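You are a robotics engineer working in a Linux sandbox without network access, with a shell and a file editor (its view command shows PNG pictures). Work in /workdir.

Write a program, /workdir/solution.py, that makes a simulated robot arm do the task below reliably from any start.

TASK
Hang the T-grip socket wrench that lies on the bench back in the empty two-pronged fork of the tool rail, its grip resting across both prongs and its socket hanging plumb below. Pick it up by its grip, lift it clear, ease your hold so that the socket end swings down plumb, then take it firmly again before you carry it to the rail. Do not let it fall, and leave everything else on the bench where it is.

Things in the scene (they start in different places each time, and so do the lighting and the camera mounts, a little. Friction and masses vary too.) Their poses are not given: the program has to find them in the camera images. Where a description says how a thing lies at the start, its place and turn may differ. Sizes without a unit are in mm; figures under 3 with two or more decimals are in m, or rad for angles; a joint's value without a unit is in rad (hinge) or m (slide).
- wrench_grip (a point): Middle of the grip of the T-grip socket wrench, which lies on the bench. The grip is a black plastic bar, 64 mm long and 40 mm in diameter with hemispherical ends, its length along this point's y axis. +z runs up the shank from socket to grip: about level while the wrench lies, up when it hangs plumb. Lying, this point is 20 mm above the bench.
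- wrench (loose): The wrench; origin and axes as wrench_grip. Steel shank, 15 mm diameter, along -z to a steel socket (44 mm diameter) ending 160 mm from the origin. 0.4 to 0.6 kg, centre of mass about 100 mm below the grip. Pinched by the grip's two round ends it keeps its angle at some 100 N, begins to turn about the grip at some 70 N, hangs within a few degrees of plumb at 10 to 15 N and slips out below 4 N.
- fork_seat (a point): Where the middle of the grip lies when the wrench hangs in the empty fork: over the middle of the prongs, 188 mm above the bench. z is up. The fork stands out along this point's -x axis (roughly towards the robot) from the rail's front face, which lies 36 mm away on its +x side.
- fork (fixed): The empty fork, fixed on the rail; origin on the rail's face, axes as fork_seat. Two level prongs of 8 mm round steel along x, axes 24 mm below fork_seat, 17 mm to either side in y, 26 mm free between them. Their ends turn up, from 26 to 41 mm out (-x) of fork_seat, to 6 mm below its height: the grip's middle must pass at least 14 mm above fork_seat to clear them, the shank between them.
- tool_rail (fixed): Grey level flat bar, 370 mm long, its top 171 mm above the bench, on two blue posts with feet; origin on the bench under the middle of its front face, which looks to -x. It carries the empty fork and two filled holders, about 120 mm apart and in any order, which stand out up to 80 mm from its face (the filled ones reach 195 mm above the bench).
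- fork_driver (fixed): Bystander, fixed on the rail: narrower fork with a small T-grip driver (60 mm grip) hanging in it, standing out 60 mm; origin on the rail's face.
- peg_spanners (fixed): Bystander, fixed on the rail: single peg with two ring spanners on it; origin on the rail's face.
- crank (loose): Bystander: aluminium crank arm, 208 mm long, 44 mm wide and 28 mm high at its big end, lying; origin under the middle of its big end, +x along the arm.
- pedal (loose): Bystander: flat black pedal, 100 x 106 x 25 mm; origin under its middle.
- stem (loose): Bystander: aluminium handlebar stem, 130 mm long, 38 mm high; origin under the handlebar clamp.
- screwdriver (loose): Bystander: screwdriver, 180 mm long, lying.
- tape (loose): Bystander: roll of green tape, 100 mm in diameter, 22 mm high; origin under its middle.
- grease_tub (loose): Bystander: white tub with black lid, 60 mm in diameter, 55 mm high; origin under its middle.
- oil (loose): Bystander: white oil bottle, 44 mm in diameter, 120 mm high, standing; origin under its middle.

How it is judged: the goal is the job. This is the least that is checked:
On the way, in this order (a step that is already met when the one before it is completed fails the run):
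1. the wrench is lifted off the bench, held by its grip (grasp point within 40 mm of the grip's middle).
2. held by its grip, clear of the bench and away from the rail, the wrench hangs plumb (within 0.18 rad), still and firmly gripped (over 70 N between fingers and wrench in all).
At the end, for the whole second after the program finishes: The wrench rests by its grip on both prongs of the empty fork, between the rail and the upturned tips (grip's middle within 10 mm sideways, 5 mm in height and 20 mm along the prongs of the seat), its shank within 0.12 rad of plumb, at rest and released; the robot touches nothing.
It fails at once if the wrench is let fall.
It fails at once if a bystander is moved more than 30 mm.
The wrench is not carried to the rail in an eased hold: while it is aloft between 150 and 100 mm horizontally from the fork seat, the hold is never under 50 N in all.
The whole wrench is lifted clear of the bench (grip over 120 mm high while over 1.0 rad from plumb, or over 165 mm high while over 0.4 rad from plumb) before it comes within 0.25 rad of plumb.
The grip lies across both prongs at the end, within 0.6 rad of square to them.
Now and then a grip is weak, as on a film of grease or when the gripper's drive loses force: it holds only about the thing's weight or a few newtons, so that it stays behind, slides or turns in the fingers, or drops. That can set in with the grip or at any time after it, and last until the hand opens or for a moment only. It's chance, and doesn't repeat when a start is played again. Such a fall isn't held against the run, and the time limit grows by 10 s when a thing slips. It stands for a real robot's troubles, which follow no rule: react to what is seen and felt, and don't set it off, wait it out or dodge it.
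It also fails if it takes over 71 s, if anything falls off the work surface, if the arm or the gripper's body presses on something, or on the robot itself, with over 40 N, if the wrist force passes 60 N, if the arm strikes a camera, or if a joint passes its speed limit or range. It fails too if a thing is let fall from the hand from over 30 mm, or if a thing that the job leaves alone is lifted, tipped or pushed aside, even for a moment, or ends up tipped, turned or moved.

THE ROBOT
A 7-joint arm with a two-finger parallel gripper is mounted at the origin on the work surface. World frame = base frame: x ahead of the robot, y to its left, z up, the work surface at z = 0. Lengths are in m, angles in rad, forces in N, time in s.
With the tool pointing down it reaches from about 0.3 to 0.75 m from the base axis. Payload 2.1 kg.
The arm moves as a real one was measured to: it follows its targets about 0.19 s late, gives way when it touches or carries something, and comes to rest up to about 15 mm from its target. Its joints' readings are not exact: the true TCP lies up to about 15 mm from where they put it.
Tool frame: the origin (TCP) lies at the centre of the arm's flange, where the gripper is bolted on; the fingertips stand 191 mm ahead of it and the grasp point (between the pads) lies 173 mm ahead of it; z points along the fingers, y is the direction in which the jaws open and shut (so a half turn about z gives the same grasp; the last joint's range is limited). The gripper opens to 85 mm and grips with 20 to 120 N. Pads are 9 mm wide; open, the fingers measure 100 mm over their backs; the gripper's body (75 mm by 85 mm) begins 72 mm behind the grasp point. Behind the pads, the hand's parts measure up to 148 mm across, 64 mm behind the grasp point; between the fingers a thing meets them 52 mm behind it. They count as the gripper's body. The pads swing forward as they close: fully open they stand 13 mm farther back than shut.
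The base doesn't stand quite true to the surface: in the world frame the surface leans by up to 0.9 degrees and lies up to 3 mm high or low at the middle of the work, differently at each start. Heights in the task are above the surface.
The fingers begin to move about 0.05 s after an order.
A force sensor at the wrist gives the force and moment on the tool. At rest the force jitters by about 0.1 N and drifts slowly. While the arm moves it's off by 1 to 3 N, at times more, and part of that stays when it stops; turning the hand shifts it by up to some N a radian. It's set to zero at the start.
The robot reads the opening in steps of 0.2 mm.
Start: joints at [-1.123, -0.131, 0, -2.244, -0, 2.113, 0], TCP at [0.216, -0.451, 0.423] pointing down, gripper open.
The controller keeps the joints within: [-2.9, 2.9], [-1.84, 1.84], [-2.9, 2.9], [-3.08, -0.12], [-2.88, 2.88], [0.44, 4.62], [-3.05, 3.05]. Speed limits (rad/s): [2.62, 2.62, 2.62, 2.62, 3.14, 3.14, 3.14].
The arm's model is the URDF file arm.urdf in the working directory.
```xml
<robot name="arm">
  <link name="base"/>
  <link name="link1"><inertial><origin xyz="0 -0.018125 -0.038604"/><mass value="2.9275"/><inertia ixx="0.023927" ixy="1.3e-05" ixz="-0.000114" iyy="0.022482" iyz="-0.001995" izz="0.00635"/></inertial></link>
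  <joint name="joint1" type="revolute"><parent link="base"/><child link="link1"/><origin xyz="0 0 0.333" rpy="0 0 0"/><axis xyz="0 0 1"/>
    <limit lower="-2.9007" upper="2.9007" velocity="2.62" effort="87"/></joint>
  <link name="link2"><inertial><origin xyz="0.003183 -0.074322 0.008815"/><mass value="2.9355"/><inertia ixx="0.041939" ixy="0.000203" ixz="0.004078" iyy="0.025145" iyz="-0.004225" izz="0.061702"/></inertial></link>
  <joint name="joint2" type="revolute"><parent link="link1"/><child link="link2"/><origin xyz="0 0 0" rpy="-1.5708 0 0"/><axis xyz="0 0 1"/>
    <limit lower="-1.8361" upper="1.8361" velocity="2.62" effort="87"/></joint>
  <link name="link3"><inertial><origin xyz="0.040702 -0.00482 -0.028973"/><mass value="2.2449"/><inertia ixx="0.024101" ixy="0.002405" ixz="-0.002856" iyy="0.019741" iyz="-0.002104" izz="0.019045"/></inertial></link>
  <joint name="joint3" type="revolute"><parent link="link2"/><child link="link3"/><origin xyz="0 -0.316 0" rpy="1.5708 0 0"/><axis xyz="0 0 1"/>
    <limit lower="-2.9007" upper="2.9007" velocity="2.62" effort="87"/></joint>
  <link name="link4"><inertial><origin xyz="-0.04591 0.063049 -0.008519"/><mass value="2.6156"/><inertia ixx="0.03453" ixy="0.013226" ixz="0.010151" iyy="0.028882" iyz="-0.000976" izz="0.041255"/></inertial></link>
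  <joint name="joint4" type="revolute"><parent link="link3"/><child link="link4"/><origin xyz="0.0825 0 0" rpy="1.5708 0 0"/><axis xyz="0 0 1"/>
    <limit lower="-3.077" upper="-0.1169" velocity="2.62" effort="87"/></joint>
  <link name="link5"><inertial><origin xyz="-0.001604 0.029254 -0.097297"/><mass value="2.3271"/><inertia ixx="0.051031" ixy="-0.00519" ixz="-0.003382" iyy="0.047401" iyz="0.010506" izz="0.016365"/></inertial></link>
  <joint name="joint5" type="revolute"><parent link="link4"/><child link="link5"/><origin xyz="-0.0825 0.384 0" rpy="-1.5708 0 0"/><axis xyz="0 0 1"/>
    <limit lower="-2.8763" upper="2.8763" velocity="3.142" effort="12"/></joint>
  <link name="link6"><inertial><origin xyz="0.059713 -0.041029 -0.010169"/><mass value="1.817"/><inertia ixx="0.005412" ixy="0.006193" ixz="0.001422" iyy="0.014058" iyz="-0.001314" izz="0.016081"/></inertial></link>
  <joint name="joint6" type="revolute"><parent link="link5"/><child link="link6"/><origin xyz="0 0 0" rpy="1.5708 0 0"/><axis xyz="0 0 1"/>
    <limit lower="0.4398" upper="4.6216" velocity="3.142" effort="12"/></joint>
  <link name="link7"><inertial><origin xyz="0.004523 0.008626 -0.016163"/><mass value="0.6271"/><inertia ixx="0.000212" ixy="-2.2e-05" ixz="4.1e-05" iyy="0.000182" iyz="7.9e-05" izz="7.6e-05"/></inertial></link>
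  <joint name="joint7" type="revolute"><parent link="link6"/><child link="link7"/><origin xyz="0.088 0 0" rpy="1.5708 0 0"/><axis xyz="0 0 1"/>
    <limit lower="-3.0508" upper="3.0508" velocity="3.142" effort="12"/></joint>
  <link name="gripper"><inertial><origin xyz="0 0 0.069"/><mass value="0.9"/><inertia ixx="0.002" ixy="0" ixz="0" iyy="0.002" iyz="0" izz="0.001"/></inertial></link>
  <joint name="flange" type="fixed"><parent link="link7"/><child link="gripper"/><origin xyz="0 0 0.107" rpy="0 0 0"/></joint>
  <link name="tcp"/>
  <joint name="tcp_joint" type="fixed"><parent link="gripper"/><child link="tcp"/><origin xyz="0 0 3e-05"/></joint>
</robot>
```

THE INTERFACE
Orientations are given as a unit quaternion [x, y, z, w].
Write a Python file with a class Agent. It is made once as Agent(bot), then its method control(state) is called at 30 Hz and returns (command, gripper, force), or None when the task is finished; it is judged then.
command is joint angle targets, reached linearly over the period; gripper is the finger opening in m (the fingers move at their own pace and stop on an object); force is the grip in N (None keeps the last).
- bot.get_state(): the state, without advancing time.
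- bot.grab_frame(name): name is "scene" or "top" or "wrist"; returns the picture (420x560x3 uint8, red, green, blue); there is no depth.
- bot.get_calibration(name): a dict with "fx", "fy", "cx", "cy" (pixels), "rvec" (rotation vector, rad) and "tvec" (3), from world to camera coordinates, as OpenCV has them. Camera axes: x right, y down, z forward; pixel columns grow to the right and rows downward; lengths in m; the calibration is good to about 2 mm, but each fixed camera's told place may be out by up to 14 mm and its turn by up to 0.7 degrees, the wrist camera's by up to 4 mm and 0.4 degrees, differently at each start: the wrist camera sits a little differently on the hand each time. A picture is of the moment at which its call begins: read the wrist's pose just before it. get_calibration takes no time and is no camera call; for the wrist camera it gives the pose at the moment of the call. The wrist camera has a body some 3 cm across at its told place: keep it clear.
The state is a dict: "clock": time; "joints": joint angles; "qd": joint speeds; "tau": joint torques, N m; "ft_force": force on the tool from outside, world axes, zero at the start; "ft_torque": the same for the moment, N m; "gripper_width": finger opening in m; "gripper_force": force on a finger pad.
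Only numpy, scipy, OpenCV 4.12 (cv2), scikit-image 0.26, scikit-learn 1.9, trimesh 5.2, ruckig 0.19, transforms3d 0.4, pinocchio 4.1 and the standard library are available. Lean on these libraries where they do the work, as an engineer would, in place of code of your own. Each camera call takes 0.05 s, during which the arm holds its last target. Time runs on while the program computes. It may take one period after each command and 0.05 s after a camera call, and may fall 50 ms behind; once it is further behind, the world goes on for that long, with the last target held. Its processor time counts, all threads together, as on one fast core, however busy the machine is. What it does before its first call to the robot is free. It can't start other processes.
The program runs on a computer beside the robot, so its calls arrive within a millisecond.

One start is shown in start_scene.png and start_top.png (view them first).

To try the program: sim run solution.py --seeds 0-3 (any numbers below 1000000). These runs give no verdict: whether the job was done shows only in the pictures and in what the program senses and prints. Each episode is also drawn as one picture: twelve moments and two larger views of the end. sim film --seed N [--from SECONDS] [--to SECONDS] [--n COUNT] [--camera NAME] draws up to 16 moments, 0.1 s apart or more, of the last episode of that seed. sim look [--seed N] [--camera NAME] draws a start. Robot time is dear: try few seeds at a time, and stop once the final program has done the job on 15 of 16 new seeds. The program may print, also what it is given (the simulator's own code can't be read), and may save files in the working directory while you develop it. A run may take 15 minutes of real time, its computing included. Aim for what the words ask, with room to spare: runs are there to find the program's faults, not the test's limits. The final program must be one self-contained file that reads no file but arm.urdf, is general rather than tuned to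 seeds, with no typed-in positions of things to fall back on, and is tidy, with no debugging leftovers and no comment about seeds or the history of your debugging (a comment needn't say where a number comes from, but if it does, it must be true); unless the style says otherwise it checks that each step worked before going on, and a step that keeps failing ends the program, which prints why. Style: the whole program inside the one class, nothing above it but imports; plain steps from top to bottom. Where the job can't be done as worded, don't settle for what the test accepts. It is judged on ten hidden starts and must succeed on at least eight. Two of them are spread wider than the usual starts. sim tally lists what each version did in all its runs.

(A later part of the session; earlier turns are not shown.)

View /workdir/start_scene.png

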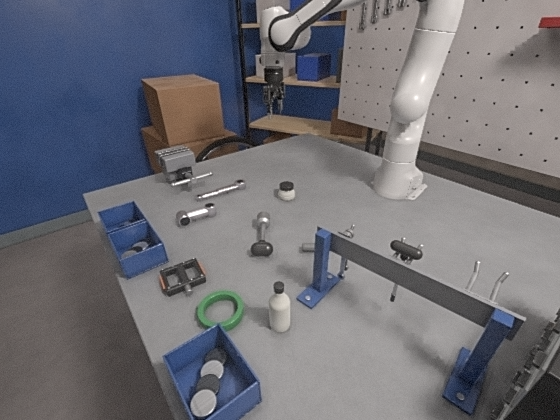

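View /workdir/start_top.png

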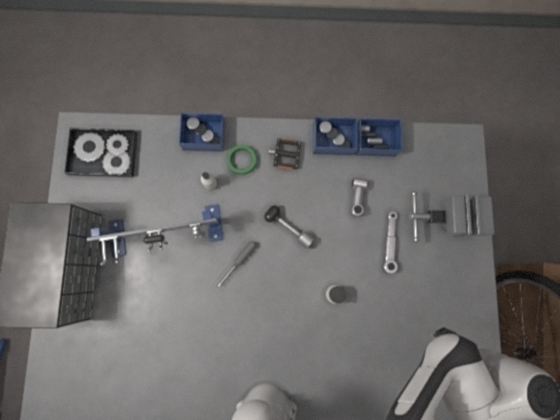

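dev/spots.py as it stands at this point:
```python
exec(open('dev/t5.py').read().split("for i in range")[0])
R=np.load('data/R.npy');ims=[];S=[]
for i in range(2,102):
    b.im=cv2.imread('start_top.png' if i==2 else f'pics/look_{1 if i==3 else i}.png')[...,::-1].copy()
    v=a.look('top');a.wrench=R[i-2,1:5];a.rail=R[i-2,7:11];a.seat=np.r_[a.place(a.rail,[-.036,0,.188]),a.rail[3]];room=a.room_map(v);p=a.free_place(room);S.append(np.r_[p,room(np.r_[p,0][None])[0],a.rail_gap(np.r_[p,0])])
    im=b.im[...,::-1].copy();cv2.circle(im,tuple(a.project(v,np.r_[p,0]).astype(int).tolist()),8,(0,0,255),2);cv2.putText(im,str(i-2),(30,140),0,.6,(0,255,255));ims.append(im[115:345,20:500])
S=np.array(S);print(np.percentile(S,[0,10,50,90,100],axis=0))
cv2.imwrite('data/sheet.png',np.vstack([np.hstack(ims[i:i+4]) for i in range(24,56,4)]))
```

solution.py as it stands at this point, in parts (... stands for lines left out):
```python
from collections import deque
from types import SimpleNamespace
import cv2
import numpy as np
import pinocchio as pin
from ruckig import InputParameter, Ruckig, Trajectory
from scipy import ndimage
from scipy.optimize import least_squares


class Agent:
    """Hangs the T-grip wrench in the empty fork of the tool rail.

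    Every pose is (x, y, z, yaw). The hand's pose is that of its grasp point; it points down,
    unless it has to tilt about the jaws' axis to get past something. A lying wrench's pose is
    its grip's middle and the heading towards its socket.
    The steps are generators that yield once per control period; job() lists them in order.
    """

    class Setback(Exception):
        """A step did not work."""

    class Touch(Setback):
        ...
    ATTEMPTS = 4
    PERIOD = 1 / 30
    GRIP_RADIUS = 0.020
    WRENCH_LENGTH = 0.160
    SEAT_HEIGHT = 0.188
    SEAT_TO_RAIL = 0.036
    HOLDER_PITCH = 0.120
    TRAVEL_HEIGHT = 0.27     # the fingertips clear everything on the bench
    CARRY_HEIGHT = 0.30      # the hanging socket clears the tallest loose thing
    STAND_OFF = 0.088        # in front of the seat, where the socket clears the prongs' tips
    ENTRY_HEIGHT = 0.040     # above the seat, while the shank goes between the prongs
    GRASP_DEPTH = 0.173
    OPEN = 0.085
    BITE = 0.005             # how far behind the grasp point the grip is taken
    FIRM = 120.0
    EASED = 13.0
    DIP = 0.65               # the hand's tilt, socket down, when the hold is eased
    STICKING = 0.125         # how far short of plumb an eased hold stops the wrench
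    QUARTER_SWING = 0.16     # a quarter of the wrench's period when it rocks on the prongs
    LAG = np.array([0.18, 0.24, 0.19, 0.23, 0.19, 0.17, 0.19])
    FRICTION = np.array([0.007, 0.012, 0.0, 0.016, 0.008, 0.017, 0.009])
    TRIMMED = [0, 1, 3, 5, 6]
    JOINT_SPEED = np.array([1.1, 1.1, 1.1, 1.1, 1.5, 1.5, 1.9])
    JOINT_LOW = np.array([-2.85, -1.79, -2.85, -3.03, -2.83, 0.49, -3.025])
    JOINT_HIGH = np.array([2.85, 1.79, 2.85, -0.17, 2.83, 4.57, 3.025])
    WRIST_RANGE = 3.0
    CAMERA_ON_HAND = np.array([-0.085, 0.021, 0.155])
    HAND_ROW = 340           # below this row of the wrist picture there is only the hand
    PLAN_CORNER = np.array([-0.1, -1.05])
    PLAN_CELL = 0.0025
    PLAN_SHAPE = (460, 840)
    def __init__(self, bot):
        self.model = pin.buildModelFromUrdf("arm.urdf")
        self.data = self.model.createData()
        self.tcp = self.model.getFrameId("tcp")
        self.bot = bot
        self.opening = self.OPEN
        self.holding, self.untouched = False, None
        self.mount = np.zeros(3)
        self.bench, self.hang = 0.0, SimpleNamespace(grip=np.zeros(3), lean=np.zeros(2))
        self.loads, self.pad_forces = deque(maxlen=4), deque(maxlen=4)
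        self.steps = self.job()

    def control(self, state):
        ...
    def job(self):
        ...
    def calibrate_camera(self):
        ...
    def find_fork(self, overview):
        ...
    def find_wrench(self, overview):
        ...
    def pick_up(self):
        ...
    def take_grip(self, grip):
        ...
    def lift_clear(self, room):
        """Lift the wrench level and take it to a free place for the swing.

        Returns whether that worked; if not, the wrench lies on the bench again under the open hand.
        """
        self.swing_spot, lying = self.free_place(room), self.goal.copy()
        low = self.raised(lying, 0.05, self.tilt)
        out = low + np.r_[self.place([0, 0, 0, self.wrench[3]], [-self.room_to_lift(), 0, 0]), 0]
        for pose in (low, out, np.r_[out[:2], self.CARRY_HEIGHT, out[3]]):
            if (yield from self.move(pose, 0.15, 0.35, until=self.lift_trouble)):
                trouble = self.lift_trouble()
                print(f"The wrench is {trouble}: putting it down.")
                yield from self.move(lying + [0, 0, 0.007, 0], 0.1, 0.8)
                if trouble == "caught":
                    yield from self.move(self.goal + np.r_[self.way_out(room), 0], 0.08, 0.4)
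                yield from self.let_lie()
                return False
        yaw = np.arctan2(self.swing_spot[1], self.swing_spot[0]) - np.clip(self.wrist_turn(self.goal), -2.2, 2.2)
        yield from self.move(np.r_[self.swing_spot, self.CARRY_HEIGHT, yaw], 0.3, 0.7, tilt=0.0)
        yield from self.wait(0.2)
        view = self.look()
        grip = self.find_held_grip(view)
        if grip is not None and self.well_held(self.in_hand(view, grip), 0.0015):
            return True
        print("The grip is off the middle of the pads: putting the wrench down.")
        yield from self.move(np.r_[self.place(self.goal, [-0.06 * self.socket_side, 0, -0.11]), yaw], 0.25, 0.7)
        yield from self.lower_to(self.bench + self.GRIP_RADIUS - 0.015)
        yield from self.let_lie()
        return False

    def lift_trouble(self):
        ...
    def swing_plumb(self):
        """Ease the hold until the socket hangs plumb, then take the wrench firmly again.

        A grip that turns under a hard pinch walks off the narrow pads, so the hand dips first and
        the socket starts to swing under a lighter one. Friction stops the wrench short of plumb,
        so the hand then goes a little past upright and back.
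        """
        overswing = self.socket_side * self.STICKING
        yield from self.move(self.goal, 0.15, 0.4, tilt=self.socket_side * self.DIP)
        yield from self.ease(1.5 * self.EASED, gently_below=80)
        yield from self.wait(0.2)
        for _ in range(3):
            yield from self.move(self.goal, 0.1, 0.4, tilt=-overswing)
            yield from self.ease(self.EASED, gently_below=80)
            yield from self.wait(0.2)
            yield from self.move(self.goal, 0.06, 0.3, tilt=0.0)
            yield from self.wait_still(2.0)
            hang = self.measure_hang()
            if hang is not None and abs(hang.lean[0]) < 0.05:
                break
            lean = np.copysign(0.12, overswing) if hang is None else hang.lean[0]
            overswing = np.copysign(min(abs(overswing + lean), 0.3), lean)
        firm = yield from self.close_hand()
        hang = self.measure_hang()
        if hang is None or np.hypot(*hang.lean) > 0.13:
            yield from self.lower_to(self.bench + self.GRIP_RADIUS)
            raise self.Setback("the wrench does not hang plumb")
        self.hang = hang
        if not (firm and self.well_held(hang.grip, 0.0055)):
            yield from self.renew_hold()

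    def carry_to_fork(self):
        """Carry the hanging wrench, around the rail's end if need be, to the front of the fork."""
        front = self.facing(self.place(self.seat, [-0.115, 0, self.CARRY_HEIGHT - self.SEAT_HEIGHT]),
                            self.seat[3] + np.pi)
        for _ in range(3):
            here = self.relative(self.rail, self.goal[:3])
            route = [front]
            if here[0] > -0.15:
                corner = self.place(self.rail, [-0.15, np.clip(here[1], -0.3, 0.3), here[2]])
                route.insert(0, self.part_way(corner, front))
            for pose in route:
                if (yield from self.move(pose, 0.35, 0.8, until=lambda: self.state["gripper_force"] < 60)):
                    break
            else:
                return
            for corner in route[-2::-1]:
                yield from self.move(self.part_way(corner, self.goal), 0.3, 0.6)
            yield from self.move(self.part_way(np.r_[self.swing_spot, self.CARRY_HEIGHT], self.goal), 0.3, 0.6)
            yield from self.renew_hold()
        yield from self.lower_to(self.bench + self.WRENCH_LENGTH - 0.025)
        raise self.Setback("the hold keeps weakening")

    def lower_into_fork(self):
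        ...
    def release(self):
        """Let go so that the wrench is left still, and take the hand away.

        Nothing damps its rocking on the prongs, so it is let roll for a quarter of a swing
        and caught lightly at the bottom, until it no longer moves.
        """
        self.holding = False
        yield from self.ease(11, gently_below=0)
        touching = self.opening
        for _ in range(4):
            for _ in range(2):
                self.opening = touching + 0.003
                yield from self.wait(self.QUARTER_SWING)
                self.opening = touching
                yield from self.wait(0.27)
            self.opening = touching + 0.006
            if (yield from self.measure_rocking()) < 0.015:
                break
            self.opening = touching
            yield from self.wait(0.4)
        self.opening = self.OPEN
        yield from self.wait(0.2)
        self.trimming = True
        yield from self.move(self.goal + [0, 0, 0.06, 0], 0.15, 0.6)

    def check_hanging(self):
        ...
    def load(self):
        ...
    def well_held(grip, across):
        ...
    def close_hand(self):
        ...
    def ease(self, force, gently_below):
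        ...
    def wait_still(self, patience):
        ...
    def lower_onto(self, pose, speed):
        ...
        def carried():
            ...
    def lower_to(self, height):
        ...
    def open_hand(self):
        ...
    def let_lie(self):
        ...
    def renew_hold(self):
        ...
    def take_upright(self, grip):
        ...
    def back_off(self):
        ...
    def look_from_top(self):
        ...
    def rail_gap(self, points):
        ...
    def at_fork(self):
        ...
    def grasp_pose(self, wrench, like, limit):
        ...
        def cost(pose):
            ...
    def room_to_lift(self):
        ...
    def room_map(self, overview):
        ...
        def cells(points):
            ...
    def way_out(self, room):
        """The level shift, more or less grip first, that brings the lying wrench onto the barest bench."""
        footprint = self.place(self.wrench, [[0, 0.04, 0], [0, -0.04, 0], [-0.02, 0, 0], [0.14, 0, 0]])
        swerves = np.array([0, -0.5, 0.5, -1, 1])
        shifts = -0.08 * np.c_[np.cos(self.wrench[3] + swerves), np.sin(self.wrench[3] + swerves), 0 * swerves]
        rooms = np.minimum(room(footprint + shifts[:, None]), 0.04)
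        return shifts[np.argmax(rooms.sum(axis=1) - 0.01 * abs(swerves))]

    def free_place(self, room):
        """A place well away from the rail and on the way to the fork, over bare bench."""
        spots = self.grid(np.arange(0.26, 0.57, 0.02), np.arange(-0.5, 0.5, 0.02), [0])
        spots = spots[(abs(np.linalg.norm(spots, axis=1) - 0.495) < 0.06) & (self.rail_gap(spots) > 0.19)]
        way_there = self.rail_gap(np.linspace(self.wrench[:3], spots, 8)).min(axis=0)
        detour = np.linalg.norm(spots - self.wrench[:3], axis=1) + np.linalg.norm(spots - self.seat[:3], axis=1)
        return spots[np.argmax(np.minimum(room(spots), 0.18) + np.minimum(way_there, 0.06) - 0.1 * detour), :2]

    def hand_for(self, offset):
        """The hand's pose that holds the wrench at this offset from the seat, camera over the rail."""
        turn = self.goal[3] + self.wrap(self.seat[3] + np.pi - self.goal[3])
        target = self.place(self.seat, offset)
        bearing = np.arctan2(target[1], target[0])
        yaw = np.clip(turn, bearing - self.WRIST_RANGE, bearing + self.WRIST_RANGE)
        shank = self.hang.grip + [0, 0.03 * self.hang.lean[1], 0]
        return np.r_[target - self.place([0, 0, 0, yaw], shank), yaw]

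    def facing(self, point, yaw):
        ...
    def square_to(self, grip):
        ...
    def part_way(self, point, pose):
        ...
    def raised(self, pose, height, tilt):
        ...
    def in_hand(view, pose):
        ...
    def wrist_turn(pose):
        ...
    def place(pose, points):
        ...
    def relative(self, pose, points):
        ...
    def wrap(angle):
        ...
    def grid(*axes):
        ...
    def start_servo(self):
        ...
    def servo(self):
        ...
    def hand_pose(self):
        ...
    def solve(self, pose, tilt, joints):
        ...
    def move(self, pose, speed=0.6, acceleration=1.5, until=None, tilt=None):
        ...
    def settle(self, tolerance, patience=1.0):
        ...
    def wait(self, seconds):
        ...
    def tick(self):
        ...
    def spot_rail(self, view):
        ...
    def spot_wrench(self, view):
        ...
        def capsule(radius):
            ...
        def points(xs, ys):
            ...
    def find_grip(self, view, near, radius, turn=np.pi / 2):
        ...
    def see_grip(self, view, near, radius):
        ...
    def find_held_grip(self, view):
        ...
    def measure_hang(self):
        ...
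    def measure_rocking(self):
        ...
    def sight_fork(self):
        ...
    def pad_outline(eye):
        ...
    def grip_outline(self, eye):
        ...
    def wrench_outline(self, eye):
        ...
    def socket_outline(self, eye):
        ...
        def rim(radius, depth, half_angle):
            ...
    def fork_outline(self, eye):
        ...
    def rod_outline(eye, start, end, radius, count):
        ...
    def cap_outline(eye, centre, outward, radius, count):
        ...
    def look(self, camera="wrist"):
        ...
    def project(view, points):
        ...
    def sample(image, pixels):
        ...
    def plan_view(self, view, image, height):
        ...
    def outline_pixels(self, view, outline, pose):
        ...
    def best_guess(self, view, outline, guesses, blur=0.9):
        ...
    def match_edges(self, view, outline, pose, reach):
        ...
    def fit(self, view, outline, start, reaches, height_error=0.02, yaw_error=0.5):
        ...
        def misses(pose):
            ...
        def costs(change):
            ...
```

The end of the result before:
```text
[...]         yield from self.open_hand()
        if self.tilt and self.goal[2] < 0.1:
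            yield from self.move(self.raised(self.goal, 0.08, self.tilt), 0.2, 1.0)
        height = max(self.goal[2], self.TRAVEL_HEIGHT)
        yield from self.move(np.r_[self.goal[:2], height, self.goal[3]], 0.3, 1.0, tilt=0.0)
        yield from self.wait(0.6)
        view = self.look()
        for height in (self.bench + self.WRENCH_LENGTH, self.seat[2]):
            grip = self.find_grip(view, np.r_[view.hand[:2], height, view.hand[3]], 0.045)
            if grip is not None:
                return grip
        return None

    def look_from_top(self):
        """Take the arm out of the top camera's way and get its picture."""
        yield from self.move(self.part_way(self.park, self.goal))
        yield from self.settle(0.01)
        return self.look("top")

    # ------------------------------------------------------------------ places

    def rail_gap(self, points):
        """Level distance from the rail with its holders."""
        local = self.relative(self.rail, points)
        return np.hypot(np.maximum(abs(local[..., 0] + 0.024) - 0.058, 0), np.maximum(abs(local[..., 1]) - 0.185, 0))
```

```bash
cd /workdir && cat > /tmp/e.py <<'E'
exec(open('dev/ed.py').read())
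rep("""    Every pose is (x, y, z, yaw). The hand's pose is that of its grasp point; it points down,
    unless it has to tilt about the jaws' axis to get past something. A lying wrench's pose is
    its grip's middle and the heading towards its socket.
""","""    Every pose is (x, y, z, yaw). The hand's pose is that of its grasp point; the hand points down,
    apart from a tilt about the jaws' axis that is kept separately. A lying wrench's pose is
    its grip's middle and the heading towards its socket.
""")
rep("""                yield from self.move(lying + [0, 0, 0.007, 0], 0.1, 0.8)
""","""                yield from self.move(lying + [0, 0, 0.007, 0], 0.1, 0.8, until=lambda: self.load()[2] > 15)
""")
between("        yaw = np.arctan2(self.swing_spot[1]","        yield from self.wait(0.2)\n        view","        yield from self.move(self.swing_spot, 0.3, 0.7, tilt=0.0)\n")
between("        yield from self.move(np.r_[self.place(self.goal, [-0.06","        yield from self.lower_to(self.bench + self.GRIP_RADIUS - 0.015)","")
rep("""            for pose in route:
                if (yield from self.move(pose, 0.35, 0.8, until=lambda: self.state["gripper_force"] < 60)):
                    break
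            else:
                return
            for corner in route[-2::-1]:
                yield from self.move(self.part_way(corner, self.goal), 0.3, 0.6)
            yield from self.move(self.part_way(np.r_[self.swing_spot, self.CARRY_HEIGHT], self.goal), 0.3, 0.6)
""","""            passed = [self.swing_spot]
            for pose in route:
                if (yield from self.move(pose, 0.35, 0.8, until=lambda: self.state["gripper_force"] < 60)):
                    break
                passed.append(pose)
            else:
                return
            for pose in reversed(passed):
                yield from self.move(self.part_way(pose, self.goal), 0.3, 0.6)
""")
rep('''        """Carry the hanging wrench, around the rail's end if need be, to the front of the fork."""
''','''        """Carry the hanging wrench, around the rail's end if need be, to the front of the fork.

        If the hold weakens on the way, go back to the free place and take the grip anew.
        """
''')
rep("""        firm = yield from self.close_hand()
        hang = self.measure_hang()
""","""        firm = yield from self.close_hand()
        yield from self.wait(0.4)
        hang = self.measure_hang()
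""")
rep("""            self.opening = touching
            yield from self.wait(0.4)
""","""            self.opening = touching
            yield from self.wait(0.4)
        else:
            raise self.Setback("the wrench keeps rocking on the prongs")
""")
between("    def free_place(self","    def hand_for",'''    def free_place(self, room):
        """The hand's pose for the swing: over bare bench, well away from the rail, on the way to the fork."""
        spots = self.grid(np.arange(0.26, 0.57, 0.02), np.arange(-0.5, 0.5, 0.02), [0])
        spots = spots[(abs(np.linalg.norm(spots, axis=1) - 0.495) < 0.06) & (self.rail_gap(spots) > 0.19)]
        yaws = np.arctan2(spots[:, 1], spots[:, 0]) - np.clip(self.wrist_turn(self.goal), -2.2, 2.2)
        shanks = spots + 0.07 * self.socket_side * np.c_[np.cos(yaws), np.sin(yaws), 0 * yaws]
        bare = np.minimum(np.minimum(room(spots), room(shanks)), 0.18)
        way_there = self.rail_gap(np.linspace(self.wrench[:3], spots, 8)).min(axis=0)
        detour = np.linalg.norm(spots - self.wrench[:3], axis=1) + np.linalg.norm(spots - self.seat[:3], axis=1)
        best = np.argmax(bare + np.minimum(way_there, 0.06) - 0.1 * detour)
        return np.r_[spots[best, :2], self.CARRY_HEIGHT, yaws[best]]

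''')
rep("""        self.bench, self.hang = 0.0, Simple""","""        self.bench, self.hang = 0.0, Simple""")
save()
E
python /tmp/e.py; awk 'length>120{print FILENAME": "FNR": "length}' solution.py
cat > dev/spots.py <<'E'
exec(open('dev/t5.py').read().split("for i in range")[0])
R=np.load('data/R.npy');S=[]
for i in range(2,102):
    b.im=cv2.imread('start_top.png' if i==2 else f'pics/look_{1 if i==3 else i}.png')[...,::-1].copy()
    v=a.look('top');a.wrench=R[i-2,1:5];a.rail=R[i-2,7:11];a.seat=np.r_[a.place(a.rail,[-.036,0,.188]),a.rail[3]];room=a.room_map(v)
    a.goal=a.grasp_pose(a.wrench,a.facing(a.seat,a.seat[3]+np.pi),2.8);a.socket_side=np.sign(np.cos(a.wrench[3]-a.goal[3]));p=a.free_place(room)
    q=a.place(p,[[0,0,0],[.07*a.socket_side,0,0],[.145*a.socket_side,0,0]]);S.append(np.r_[p[:2],room(q),a.rail_gap(q)])
S=np.array(S);print(np.percentile(S,[0,5,50,90,100],axis=0))
E
python dev/spots.py; sim run solution.py --seeds 1000-1003
```

```text
[[ 0.26  -0.42   0.076  0.075  0.003  0.19   0.122  0.048]
 [ 0.26  -0.4    0.095  0.093  0.036  0.193  0.134  0.061]
 [ 0.42  -0.18   0.139  0.138  0.089  0.233  0.275  0.33 ]
 [ 0.52   0.362  0.183  0.179  0.141  0.445  0.459  0.483]
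 [ 0.54   0.44   0.217  0.225  0.253  0.563  0.548  0.596]]
seed 1000: ran (65.62 s, 1.18 s of it while the program computed)
  peaks (forces smoothed over 0.04 s; joint_speed as a share of its limit): {'wrist_N': 16.11, 'joint_speed': 0.58}
  printed:
    Attempt 1 failed at 13.9 s: the grip is not held firmly.
    The wrench hangs in the fork after 64.3 s.
seed 1001: ran (44.03 s, 0.53 s of it while the program computed)
  peaks (forces smoothed over 0.04 s; joint_speed as a share of its limit): {'wrist_N': 7.11, 'joint_speed': 0.6}
  printed:
    The wrench hangs in the fork after 42.7 s.
seed 1002: ran (49.43 s, 0.97 s of it while the program computed)
  peaks (forces smoothed over 0.04 s; joint_speed as a share of its limit): {'wrist_N': 7.41, 'joint_speed': 0.6}
  printed:
    The hand met something beside the grip: leaning away.
    The wrench hangs in the fork after 48.0 s.
seed 1003: ran (56.0 s, 0.8 s of it while the program computed)
  peaks (forces smoothed over 0.04 s; joint_speed as a share of its limit): {'wrist_N': 12.18, 'joint_speed': 0.6}
  printed:
    The hand met something beside the grip: leaning away.
    The grip is off the middle of the pads: putting the wrench down.
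    The wrench hangs in the fork after 54.6 s.
seed 1000 drawn, picture: /workdir/pics/film_45_1000.png
seed 1001 drawn, picture: /workdir/pics/film_45_1001.png
seed 1002 drawn, picture: /workdir/pics/film_45_1002.png
seed 1003 drawn, picture: /workdir/pics/film_45_1003.png
4 run
```

View /workdir/pics/film_45_1000.png

View /workdir/pics/film_45_1003.png

```bash
cd /workdir && sim tally | tail -2; sim film --seed 1000 --from 12 --to 64 --n 16 --camera wrist; sim film --seed 1002 --from 8 --to 24 --n 16 --camera wrist
```

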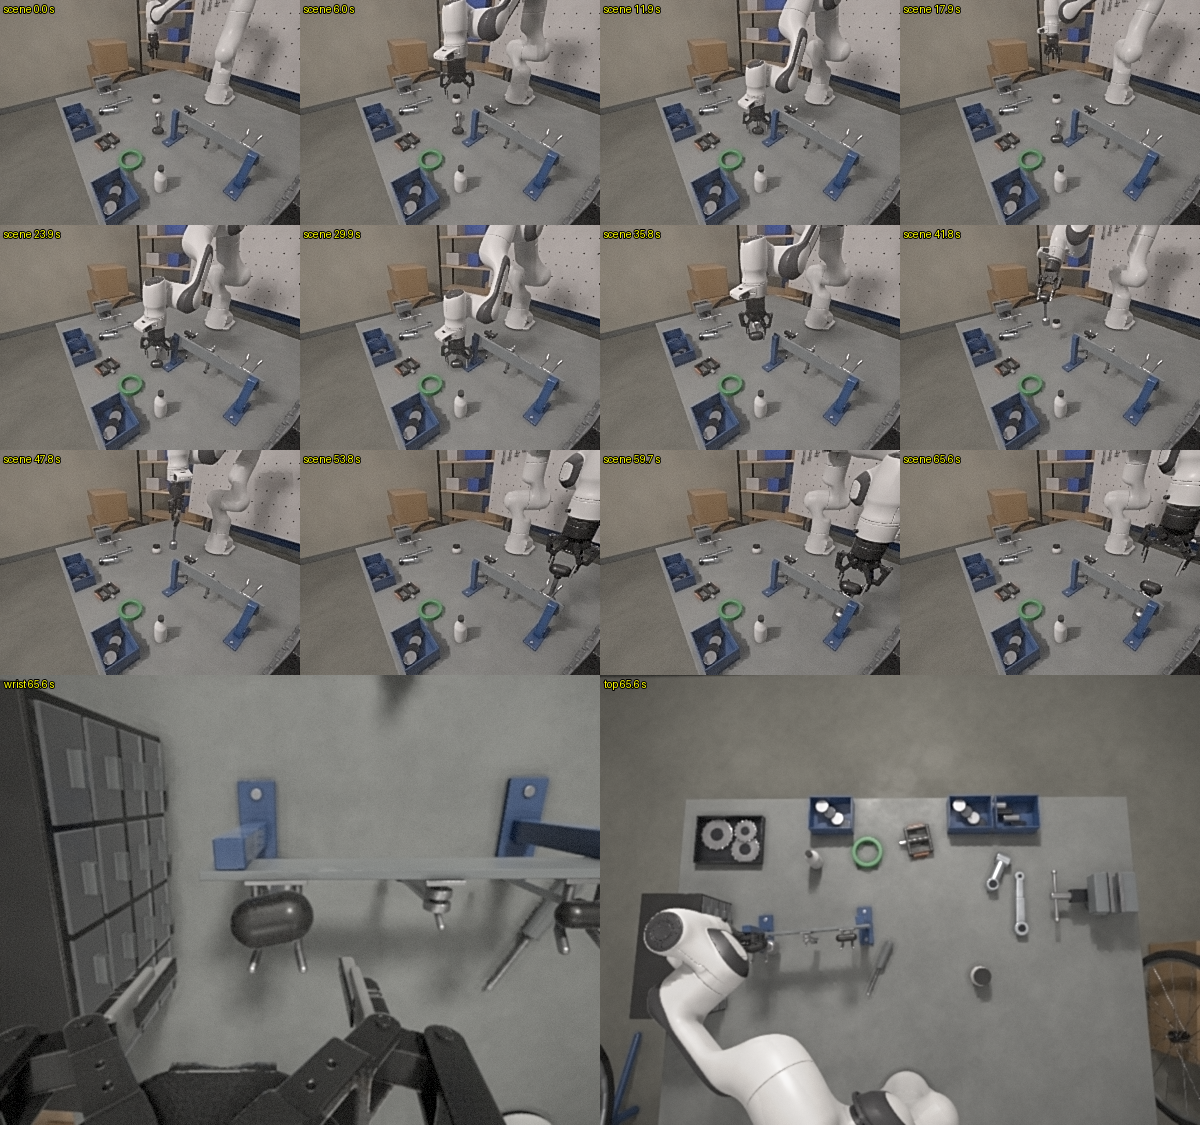

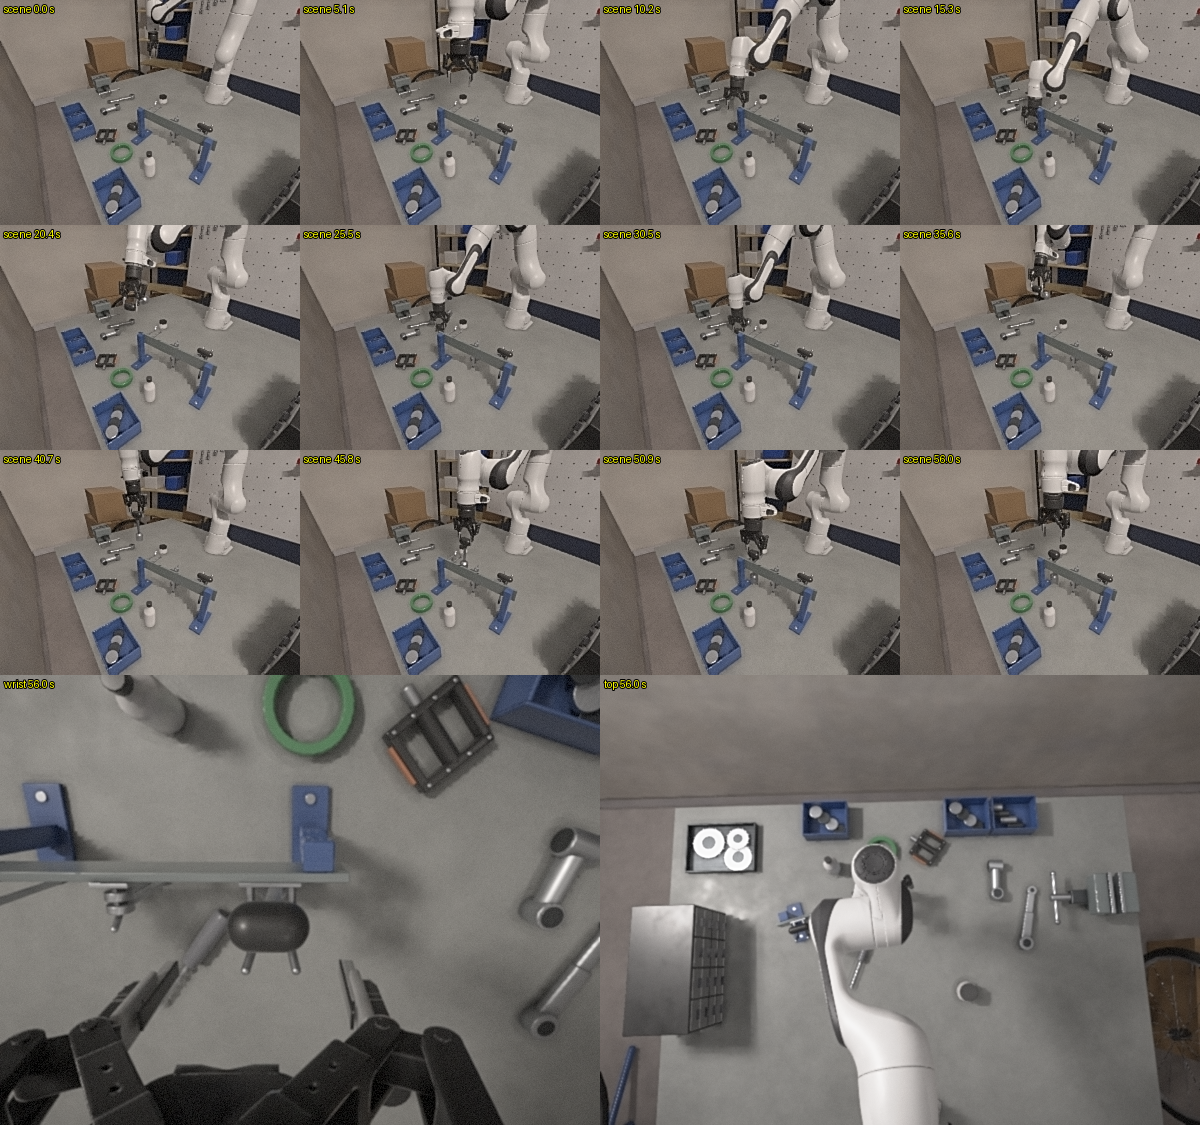

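```text
version 16, dev/dbg.py: 4 runs, on seeds 14,19,78,84; peak wrist force 11 N, highest fall 0 mm, largest shift of a thing to be left alone 2 mm
version 17, solution.py as it stands: 4 runs, on seeds 1000-1003; peak wrist force 16 N, highest fall 0 mm, largest shift of a thing to be left alone 0 mm
picture: /workdir/pics/part_9_1000.png
picture: /workdir/pics/part_10_1002.png
```

View /workdir/pics/part_9_1000.png

View /workdir/pics/part_10_1002.png

```bash
cd /workdir && sim film --seed 1003 --from 6 --to 22 --n 16 --camera wrist
```

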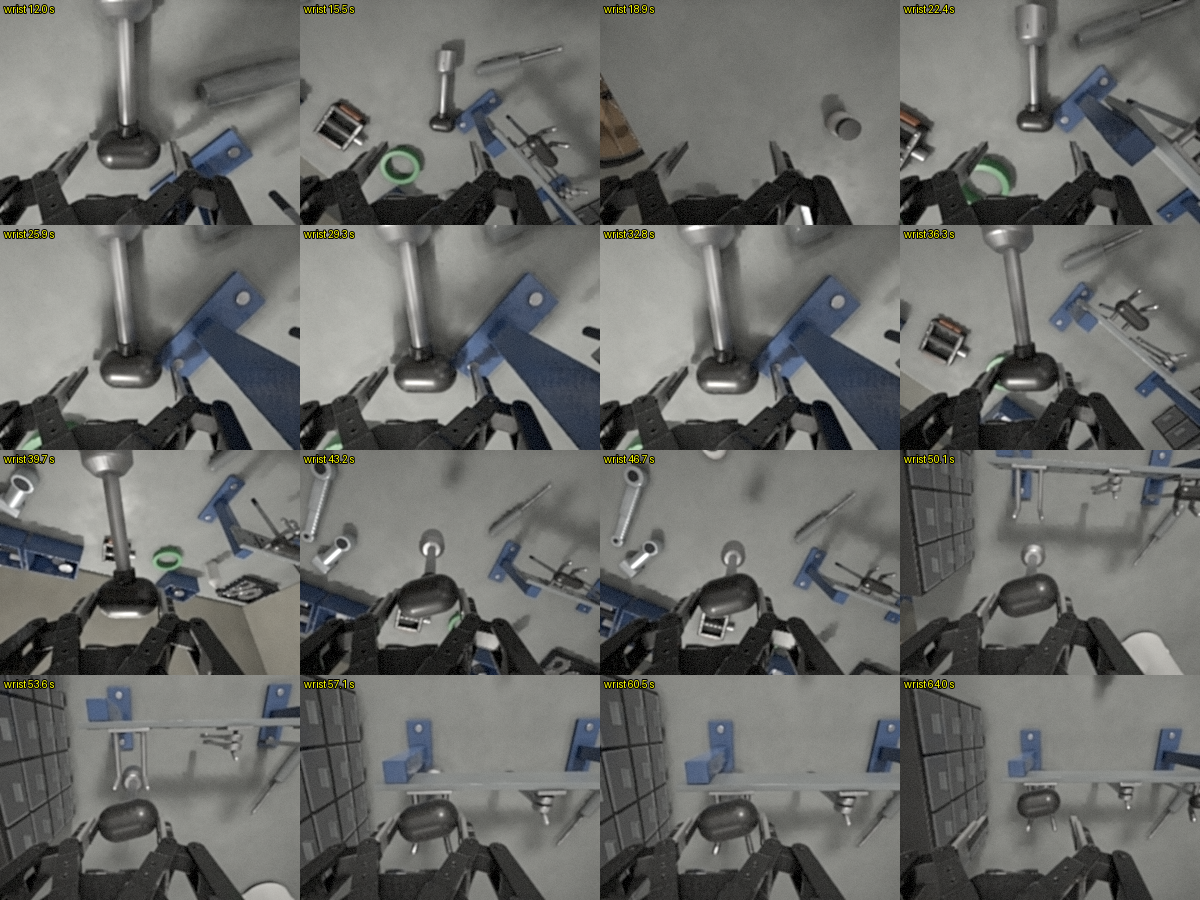

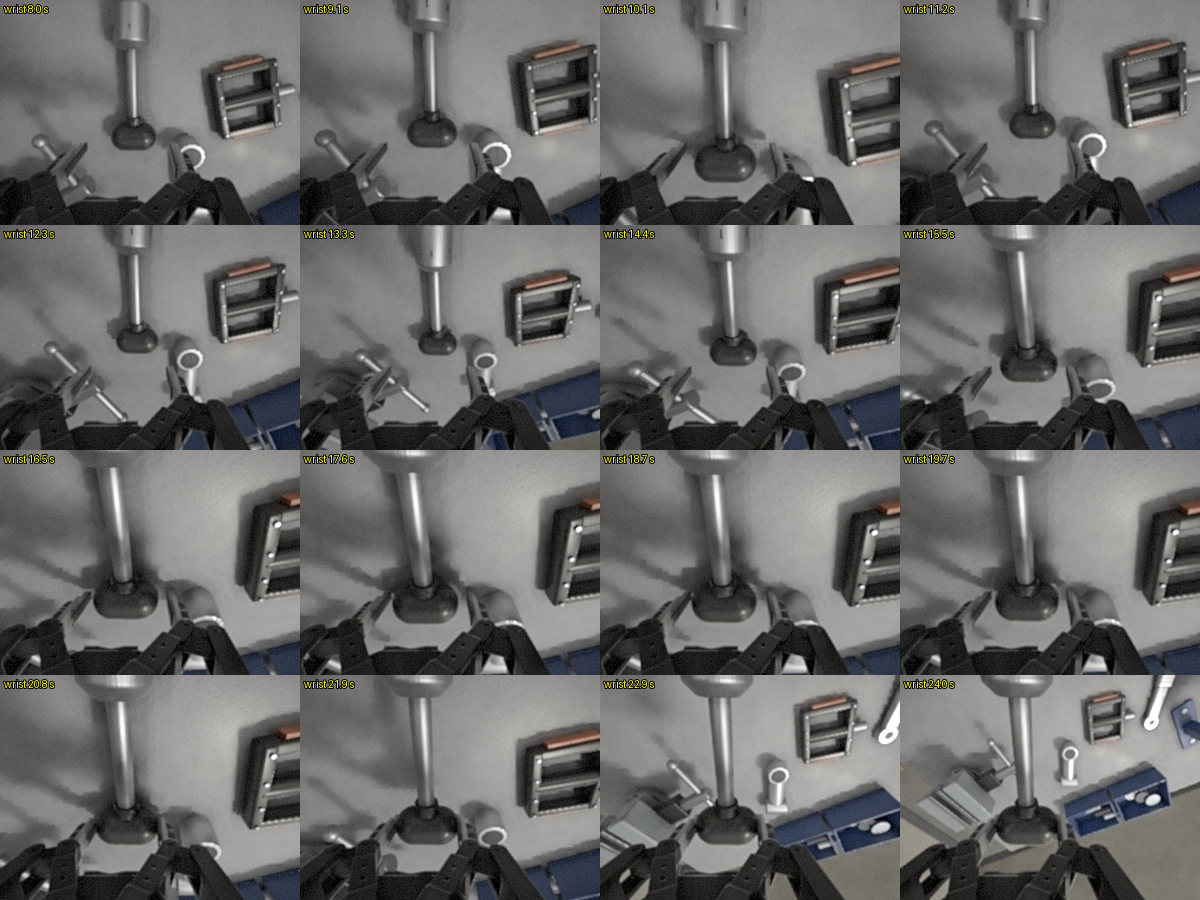

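```text
picture: /workdir/pics/part_11_1003.png
```

View /workdir/pics/part_11_1003.png

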